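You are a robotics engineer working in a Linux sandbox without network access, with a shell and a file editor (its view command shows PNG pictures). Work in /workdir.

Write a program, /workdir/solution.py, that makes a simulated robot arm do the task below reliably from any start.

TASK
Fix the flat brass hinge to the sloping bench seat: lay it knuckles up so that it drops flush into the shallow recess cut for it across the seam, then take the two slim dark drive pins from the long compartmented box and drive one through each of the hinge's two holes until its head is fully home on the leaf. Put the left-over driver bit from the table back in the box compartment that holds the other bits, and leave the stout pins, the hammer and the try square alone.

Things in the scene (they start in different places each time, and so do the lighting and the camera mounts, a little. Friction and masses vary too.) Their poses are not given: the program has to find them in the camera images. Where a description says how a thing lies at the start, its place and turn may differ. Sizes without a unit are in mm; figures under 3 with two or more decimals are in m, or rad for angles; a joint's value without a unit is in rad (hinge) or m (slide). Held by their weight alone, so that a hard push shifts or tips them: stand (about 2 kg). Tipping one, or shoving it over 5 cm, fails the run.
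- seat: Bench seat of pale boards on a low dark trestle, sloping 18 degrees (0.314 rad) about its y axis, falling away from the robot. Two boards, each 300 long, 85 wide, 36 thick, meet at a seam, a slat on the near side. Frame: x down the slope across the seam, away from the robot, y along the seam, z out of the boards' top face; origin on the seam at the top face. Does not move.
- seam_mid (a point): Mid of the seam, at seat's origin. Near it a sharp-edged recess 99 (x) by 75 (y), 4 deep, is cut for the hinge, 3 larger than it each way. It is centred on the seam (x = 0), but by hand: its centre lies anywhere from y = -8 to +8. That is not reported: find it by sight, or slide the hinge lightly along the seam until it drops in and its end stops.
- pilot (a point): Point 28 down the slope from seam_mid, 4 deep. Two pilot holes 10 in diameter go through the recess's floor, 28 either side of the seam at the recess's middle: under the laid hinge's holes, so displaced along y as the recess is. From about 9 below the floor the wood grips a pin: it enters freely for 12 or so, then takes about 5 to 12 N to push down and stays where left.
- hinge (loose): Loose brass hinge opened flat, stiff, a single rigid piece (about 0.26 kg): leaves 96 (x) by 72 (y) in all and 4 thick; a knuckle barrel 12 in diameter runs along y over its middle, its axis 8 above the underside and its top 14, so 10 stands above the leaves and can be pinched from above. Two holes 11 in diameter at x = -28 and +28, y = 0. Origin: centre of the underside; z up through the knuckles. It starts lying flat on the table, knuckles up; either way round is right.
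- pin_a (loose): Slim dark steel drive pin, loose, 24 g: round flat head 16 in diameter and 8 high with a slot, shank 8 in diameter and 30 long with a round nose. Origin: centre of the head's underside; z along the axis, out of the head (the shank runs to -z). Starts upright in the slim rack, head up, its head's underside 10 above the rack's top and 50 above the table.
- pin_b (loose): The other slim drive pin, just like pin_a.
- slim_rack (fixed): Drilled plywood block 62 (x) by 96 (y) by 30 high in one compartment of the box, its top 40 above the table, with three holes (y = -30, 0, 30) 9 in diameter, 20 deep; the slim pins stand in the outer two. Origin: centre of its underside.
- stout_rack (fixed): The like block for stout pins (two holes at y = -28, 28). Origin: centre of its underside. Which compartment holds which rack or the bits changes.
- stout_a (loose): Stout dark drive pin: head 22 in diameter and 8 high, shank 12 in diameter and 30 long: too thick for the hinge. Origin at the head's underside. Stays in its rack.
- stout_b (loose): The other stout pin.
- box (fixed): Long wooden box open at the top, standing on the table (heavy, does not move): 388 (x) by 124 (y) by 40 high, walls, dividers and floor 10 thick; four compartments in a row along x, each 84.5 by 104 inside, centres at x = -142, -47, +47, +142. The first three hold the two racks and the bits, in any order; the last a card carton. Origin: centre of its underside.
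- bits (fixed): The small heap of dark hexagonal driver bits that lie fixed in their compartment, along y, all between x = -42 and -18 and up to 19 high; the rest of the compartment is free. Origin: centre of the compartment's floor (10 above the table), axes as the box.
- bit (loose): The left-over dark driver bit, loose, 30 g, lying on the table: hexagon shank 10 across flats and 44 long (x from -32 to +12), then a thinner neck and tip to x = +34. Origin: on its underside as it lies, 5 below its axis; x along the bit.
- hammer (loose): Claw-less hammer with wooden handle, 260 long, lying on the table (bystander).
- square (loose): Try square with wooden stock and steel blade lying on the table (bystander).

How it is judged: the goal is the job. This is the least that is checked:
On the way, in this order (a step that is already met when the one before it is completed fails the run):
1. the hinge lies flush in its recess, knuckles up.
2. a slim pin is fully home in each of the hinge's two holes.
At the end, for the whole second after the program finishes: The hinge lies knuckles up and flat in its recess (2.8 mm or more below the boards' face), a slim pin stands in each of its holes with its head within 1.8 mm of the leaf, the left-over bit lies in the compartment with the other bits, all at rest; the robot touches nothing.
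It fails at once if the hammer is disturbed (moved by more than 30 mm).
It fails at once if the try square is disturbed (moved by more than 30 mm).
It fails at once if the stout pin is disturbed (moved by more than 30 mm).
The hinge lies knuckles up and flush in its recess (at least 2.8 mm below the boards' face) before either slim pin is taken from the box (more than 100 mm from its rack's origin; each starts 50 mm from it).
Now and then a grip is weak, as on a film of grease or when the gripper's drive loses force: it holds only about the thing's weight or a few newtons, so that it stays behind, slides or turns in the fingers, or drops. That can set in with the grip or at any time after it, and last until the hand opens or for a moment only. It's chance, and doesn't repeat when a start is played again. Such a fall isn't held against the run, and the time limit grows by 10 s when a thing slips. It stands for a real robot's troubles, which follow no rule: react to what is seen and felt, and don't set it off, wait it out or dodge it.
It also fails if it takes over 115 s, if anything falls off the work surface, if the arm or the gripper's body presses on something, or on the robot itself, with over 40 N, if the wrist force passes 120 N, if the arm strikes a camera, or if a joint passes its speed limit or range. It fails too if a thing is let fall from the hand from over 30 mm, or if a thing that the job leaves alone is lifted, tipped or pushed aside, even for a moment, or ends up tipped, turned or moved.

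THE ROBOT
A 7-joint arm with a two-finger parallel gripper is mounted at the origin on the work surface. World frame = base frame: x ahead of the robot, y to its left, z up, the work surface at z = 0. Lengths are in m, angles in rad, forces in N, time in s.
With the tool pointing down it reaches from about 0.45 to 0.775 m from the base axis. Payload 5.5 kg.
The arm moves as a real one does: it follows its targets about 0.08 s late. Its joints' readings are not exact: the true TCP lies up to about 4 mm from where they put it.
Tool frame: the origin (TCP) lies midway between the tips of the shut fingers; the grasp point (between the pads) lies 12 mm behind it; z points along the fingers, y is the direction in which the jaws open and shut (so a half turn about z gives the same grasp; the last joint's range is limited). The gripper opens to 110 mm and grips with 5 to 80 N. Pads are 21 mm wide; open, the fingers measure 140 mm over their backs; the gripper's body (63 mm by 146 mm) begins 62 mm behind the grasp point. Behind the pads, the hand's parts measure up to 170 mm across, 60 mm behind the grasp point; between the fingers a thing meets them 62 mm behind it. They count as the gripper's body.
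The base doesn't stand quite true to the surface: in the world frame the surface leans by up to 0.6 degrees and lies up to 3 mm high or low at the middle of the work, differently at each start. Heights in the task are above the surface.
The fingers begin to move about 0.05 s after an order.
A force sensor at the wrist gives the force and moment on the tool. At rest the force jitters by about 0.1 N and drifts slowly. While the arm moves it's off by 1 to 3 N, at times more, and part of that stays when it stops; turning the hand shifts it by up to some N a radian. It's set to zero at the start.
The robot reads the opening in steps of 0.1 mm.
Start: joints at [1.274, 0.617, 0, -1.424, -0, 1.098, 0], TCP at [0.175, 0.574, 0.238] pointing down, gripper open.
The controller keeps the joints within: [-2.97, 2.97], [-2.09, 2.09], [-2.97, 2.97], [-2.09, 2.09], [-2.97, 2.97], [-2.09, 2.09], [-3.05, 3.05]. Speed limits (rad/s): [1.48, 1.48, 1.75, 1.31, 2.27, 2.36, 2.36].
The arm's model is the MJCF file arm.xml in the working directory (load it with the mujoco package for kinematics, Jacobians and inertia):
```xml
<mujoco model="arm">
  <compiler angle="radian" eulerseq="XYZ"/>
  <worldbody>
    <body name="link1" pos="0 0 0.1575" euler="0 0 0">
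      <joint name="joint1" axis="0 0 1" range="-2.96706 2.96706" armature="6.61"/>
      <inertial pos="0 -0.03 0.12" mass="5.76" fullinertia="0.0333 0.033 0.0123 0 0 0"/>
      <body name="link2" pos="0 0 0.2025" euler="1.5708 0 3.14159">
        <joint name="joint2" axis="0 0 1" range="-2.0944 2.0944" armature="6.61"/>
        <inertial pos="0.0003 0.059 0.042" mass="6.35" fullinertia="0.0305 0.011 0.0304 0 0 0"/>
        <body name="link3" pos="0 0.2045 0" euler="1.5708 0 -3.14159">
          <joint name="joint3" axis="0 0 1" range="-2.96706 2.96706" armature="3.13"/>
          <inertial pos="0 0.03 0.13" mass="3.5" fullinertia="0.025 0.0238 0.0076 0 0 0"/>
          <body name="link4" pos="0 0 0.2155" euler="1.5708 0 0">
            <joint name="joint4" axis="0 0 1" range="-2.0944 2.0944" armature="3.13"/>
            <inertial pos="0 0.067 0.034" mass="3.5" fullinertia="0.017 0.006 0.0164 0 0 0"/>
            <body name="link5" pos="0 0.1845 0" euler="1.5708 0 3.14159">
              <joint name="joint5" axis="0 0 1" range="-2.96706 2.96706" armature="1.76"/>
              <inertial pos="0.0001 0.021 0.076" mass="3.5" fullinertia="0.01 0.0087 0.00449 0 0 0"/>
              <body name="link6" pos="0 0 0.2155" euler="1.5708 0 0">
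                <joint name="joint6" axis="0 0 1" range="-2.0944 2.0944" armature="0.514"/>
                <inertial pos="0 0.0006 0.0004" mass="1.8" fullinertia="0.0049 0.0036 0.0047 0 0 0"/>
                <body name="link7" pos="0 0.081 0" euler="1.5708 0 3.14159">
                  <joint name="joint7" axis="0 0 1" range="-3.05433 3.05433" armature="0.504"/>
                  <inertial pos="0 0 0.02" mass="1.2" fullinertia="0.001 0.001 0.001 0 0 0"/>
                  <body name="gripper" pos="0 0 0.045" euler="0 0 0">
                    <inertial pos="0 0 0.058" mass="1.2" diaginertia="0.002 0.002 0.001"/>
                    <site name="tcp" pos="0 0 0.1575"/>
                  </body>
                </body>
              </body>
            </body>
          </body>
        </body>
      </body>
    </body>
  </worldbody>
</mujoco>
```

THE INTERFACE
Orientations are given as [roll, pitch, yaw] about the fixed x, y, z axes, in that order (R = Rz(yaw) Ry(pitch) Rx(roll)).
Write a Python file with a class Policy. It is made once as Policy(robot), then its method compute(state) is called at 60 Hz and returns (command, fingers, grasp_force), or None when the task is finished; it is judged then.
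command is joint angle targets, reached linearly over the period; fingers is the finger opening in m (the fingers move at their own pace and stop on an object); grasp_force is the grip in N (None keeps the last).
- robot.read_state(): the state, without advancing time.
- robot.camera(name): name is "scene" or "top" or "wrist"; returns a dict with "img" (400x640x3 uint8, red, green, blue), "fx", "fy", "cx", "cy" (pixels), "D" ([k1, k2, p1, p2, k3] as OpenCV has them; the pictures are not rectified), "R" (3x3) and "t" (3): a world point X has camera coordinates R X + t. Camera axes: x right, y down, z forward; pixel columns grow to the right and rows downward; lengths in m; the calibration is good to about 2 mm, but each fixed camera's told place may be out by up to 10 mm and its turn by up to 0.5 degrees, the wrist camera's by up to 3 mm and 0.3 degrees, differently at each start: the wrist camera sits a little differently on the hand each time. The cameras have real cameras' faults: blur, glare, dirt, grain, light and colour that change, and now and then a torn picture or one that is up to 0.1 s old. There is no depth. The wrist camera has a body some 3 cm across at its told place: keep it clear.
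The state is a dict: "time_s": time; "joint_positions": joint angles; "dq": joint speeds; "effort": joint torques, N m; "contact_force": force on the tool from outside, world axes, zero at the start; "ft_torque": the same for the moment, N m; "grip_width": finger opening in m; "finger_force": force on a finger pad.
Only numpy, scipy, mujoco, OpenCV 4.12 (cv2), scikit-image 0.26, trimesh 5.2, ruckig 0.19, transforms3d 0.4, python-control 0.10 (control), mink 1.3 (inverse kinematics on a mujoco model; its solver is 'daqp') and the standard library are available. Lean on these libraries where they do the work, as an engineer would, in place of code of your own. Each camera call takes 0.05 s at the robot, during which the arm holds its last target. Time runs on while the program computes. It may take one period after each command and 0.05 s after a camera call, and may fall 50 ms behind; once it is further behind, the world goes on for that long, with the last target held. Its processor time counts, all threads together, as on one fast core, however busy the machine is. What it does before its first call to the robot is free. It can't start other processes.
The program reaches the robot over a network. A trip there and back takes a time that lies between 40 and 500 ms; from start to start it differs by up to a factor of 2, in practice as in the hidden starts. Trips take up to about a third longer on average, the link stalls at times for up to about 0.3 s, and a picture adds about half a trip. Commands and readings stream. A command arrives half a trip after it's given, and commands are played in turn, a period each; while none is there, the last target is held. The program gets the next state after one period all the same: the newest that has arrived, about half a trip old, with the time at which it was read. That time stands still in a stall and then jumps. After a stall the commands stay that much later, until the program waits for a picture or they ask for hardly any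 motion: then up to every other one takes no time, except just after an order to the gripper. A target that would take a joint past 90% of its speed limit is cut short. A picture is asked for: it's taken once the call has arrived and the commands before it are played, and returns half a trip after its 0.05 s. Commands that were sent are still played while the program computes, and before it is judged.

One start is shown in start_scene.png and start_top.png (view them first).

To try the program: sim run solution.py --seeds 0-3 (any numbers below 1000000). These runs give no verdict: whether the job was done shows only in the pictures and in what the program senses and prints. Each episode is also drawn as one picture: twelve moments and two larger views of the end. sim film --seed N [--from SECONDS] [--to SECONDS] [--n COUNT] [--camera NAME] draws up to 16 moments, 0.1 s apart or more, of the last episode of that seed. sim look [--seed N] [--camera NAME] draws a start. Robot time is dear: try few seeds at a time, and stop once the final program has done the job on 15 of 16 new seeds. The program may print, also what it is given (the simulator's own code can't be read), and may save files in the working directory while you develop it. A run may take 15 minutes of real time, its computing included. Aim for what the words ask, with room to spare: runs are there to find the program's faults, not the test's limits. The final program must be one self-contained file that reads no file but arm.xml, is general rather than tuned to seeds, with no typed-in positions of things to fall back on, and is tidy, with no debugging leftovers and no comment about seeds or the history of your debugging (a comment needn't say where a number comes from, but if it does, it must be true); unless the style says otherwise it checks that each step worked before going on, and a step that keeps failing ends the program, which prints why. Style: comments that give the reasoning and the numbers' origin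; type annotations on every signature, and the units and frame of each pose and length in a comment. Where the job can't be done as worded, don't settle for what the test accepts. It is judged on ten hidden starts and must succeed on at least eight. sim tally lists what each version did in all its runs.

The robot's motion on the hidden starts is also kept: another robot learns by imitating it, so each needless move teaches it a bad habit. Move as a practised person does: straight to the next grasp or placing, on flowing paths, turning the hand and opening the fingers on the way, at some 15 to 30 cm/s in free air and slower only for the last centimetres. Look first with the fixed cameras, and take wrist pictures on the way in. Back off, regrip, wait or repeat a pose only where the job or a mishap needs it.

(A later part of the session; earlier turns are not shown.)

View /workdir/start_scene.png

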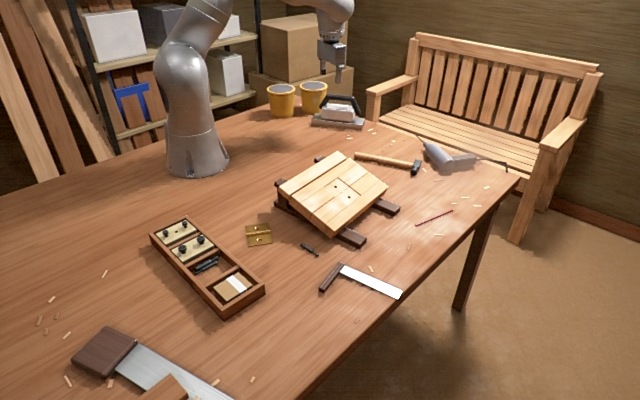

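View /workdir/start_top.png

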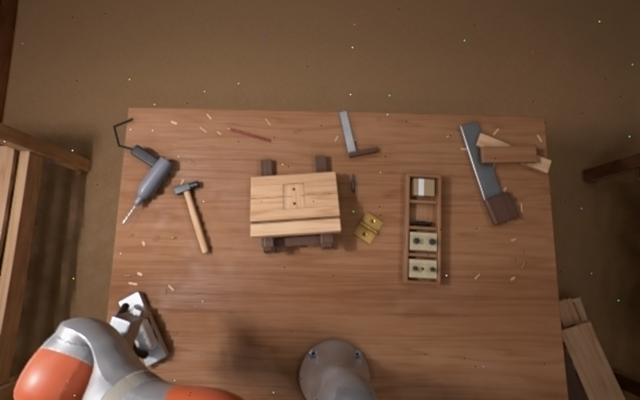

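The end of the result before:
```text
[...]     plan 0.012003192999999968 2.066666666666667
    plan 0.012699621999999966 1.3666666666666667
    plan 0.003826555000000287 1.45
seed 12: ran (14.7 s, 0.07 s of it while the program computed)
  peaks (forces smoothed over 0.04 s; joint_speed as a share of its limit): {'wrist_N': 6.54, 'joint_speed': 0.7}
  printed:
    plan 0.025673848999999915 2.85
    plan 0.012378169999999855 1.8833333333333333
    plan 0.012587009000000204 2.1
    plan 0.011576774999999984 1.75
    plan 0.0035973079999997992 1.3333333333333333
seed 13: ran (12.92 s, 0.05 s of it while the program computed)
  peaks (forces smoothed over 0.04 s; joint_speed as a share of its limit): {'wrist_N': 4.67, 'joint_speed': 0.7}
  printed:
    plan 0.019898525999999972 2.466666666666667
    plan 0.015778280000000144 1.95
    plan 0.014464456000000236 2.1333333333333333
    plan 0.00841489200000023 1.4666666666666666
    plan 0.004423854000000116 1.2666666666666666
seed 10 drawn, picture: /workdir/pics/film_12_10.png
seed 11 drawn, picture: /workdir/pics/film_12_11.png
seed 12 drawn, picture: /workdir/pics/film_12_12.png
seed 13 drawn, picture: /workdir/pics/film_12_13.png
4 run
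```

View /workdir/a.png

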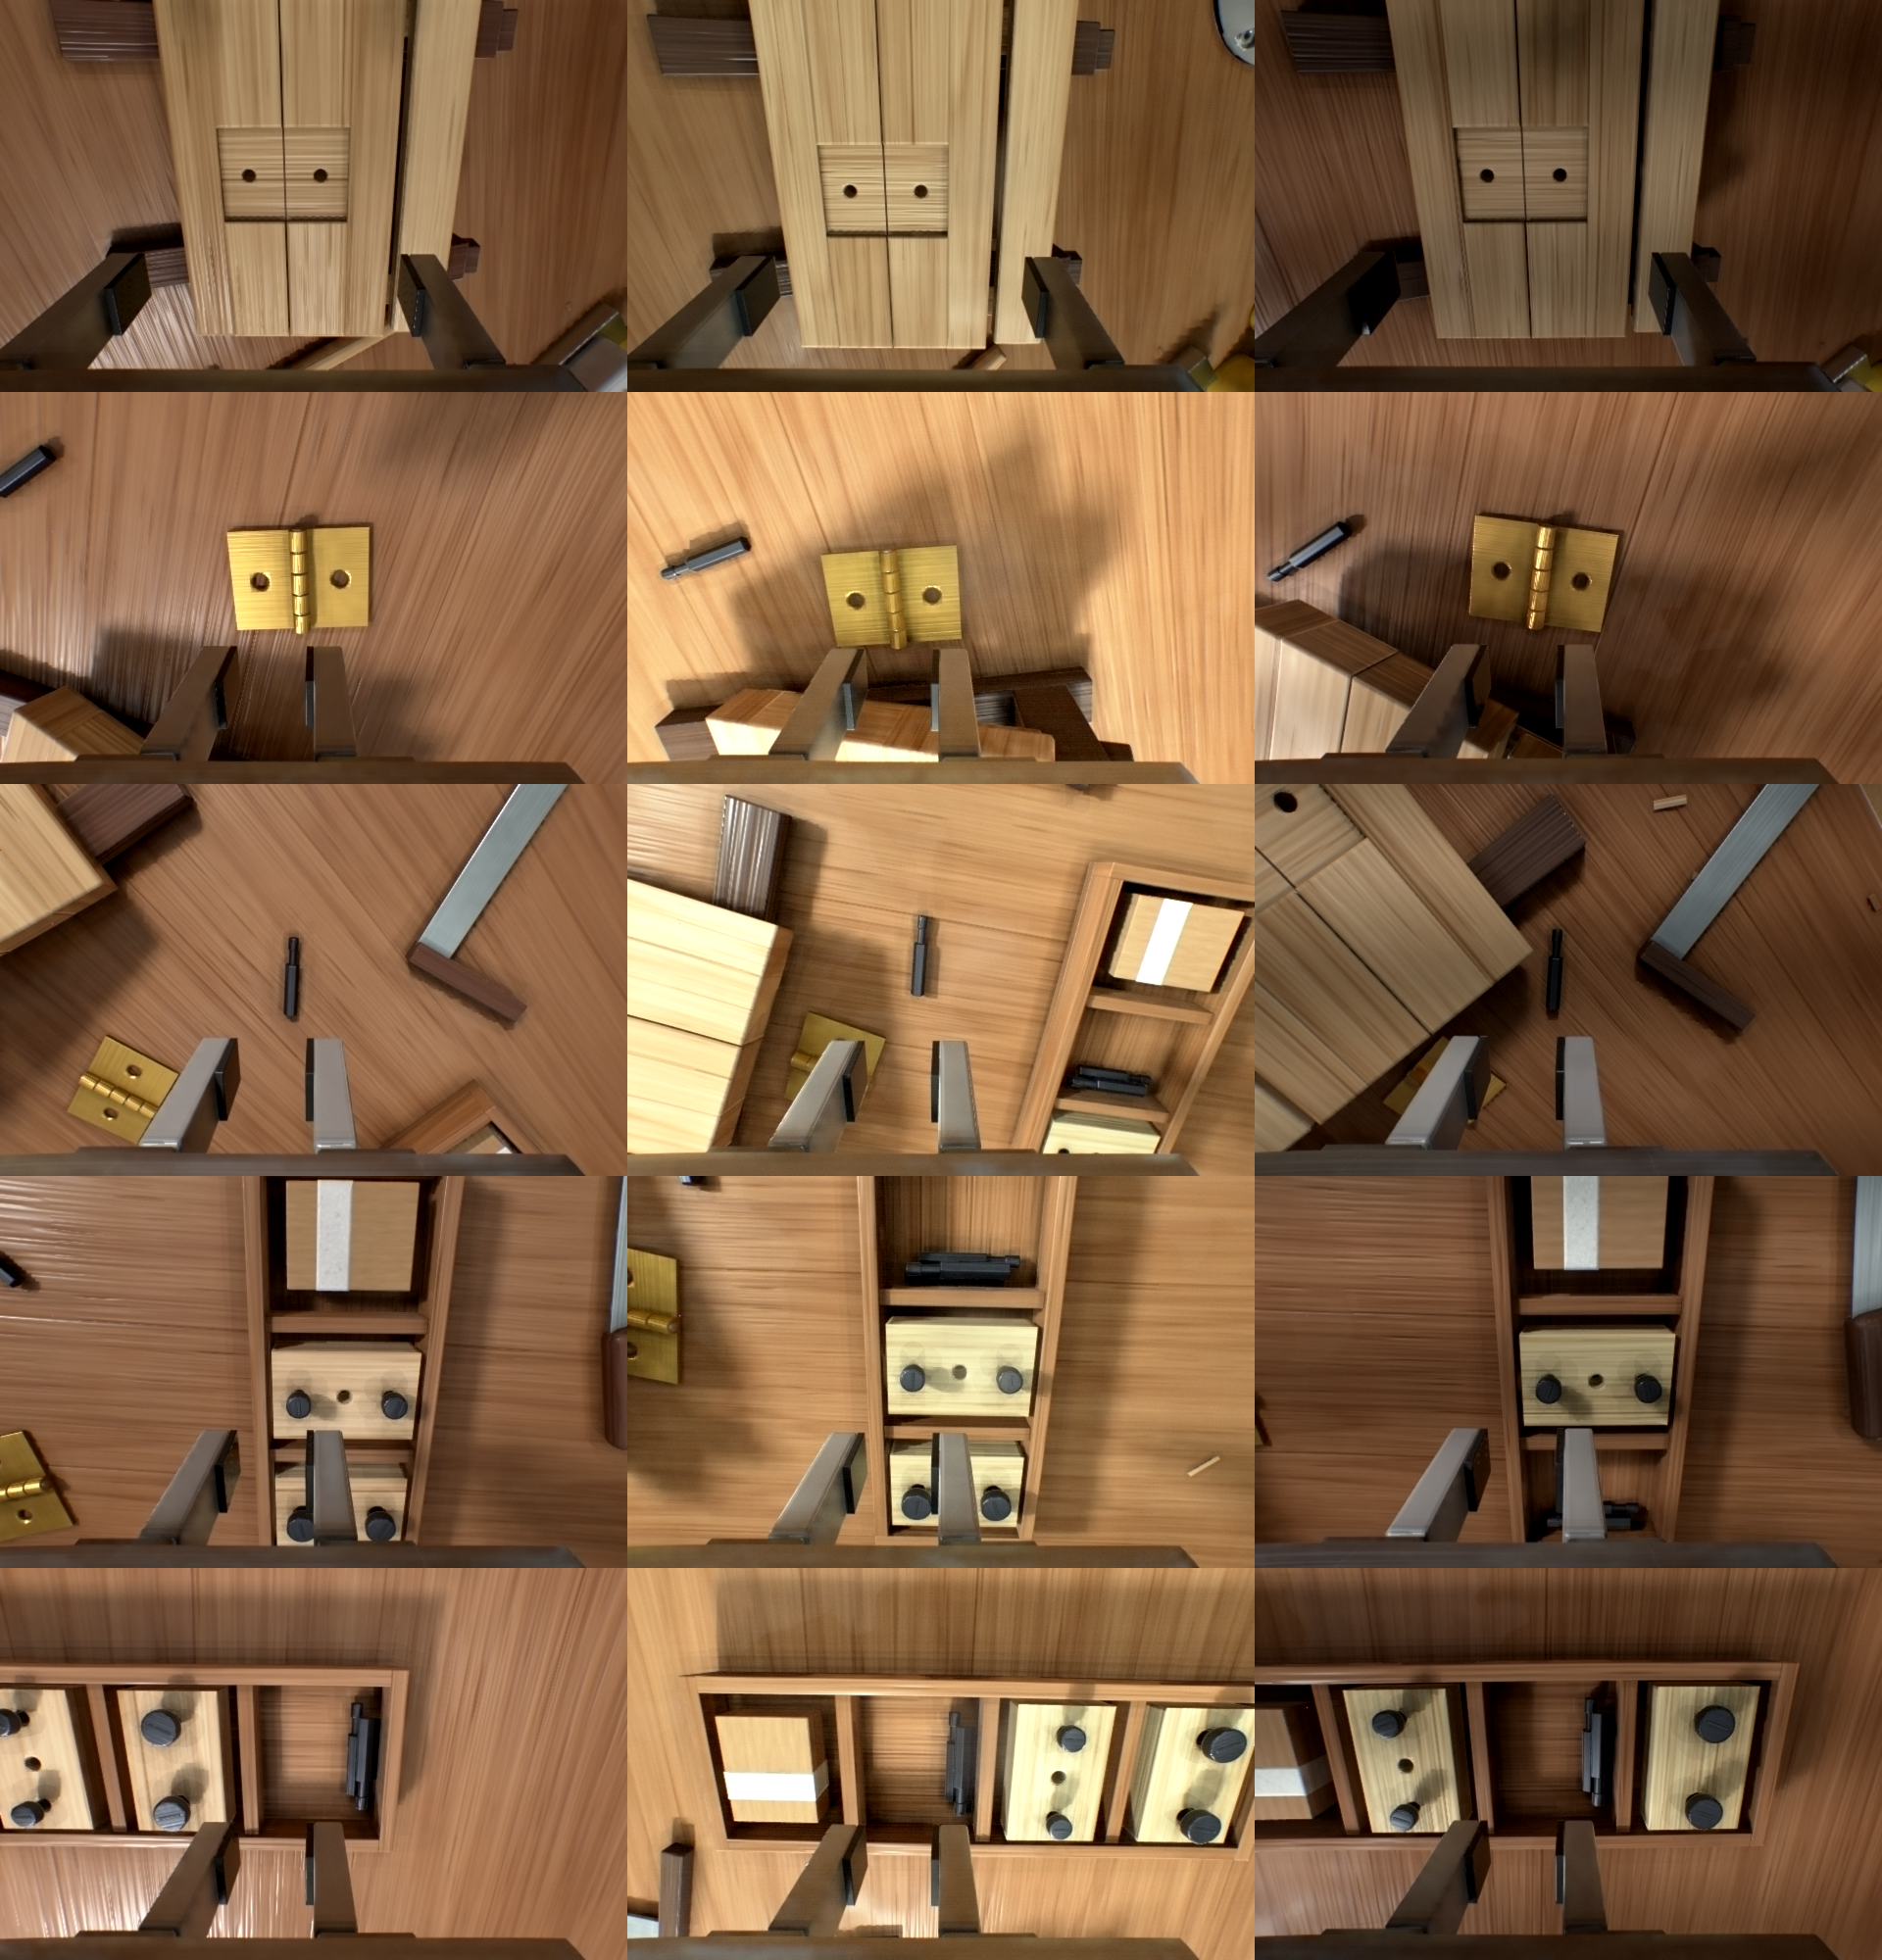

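```bash
cd /workdir; cat > v4.py <<'E'
exec("".join(open("src/"+f).read() for f in ("a_head.py","b_view.py","c_top.py","e_arm.py")))
import pickle,glob
D=[pickle.load(open(f,'rb')) for f in sorted(glob.glob('data/w_*'))]
A=Arm()
def crop(d,k,x,y,w=160,h=125,f=4): return cv2.resize((255*(d[k]['shot']['img'][y:y+h,x:x+w]/255)**.7).astype('u1'),None,fx=f,fy=f,interpolation=cv2.INTER_CUBIC)
rows=[[crop(d,'rack',190,245) for d in D[:3]],[crop(D[0],'seat',50,245),crop(D[0],'seat',370,245),crop(D[0],'seat',210,115)],[crop(D[0],'hinge',225,125),crop(D[1],'rack',260,135),crop(D[1],'bit',220,110)]]
cv2.imwrite('a.png',np.vstack([np.hstack(r) for r in rows])[...,::-1])
np.set_printoptions(precision=4,suppress=True)
for d in D:
  for k in ('seat','hinge','rack'):
    T=A.forward(d[k]['q']); M=inverse(T)@View(d[k]['shot']).frame
    print(k,M[:3,3]*1000,Rotation.from_matrix(M[:3,:3]).as_rotvec(),(A.forward(d[k]['st']['joint_positions'])-T)[:3,3]*1000,d[k]['st']['grip_width'],d[k]['st']['contact_force'])
import matplotlib;matplotlib.use('Agg');import matplotlib.pyplot as P
f,a=P.subplots(4,figsize=(16,12));L=D[0]['log']
a[0].plot([s['contact_force'] for s,c in L]);a[1].plot([A.forward(s['joint_positions'])[:3,3] for s,c in L]);a[1].plot([A.forward(c[0])[:3,3] for s,c in L],':');a[2].plot([[s['grip_width'],c[1]] for s,c in L]);a[3].plot(np.diff([s['time_s'] for s,c in L]));P.savefig('b.png')
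E
python v4.py
```

View /workdir/a.png

View /workdir/b.png

View /workdir/pics/film_12_12.png

```text
seat [ -81.9291  -19.7476 -137.0842] [-0.2536  0.2515 -1.5552] [ 0.0024 -0.0056 -0.0089] 0.11004 [ 5.3821 -0.5011 -0.8046]
hinge [ -81.8819  -19.805  -137.0941] [-0.2535  0.2517 -1.5551] [-0.0067  0.0014 -0.0076] 0.03003 [4.0657 0.5944 0.1912]
rack [ -81.8703  -19.8067 -137.1053] [-0.2536  0.2515 -1.5551] [-0.0013 -0.0018 -0.001 ] 0.03003 [2.0032 1.9911 0.1271]
seat [ -81.9411  -19.7477 -137.0817] [-0.2536  0.2515 -1.5553] [ 0.0005 -0.003  -0.0031] 0.11004 [ 1.0458  2.841  -0.2183]
hinge [ -81.903   -19.8465 -137.1971] [-0.2532  0.2518 -1.555 ] [-0.0073 -0.     -0.0087] 0.03003 [0.3976 2.8776 0.0201]
rack [ -81.8701  -19.814  -137.1125] [-0.2536  0.2515 -1.555 ] [-0.0016 -0.0032 -0.0007] 0.03003 [-1.3142  1.2922  0.2523]
seat [ -81.9384  -19.7511 -137.0168] [-0.2535  0.2516 -1.5554] [ 0.0001 -0.0036 -0.0095] 0.11004 [ 1.762   0.9624 -0.4328]
hinge [ -81.8798  -19.8176 -137.0895] [-0.2534  0.2517 -1.5551] [-0.0031 -0.001  -0.0046] 0.03003 [1.8164 1.2988 0.0846]
rack [ -81.8692  -19.8161 -137.1095] [-0.2536  0.2515 -1.5551] [-0.0014 -0.0023 -0.0003] 0.03003 [ 0.2952  1.3783 -0.0739]
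seat [ -81.9543  -19.7437 -137.0379] [-0.2536  0.2516 -1.5558] [ 0.     -0.0031 -0.0058] 0.11004 [ 2.648  -0.1751 -0.401 ]
hinge [ -81.865   -19.8488 -137.1611] [-0.2534  0.2519 -1.555 ] [-0.0077  0.0001 -0.0094] 0.03003 [ 2.8577  0.222  -0.0422]
rack [ -81.8616  -19.8334 -137.121 ] [-0.2536  0.2515 -1.5548] [-0.0038 -0.0032  0.0003] 0.03003 [ 1.311   1.2549 -0.1016]
```

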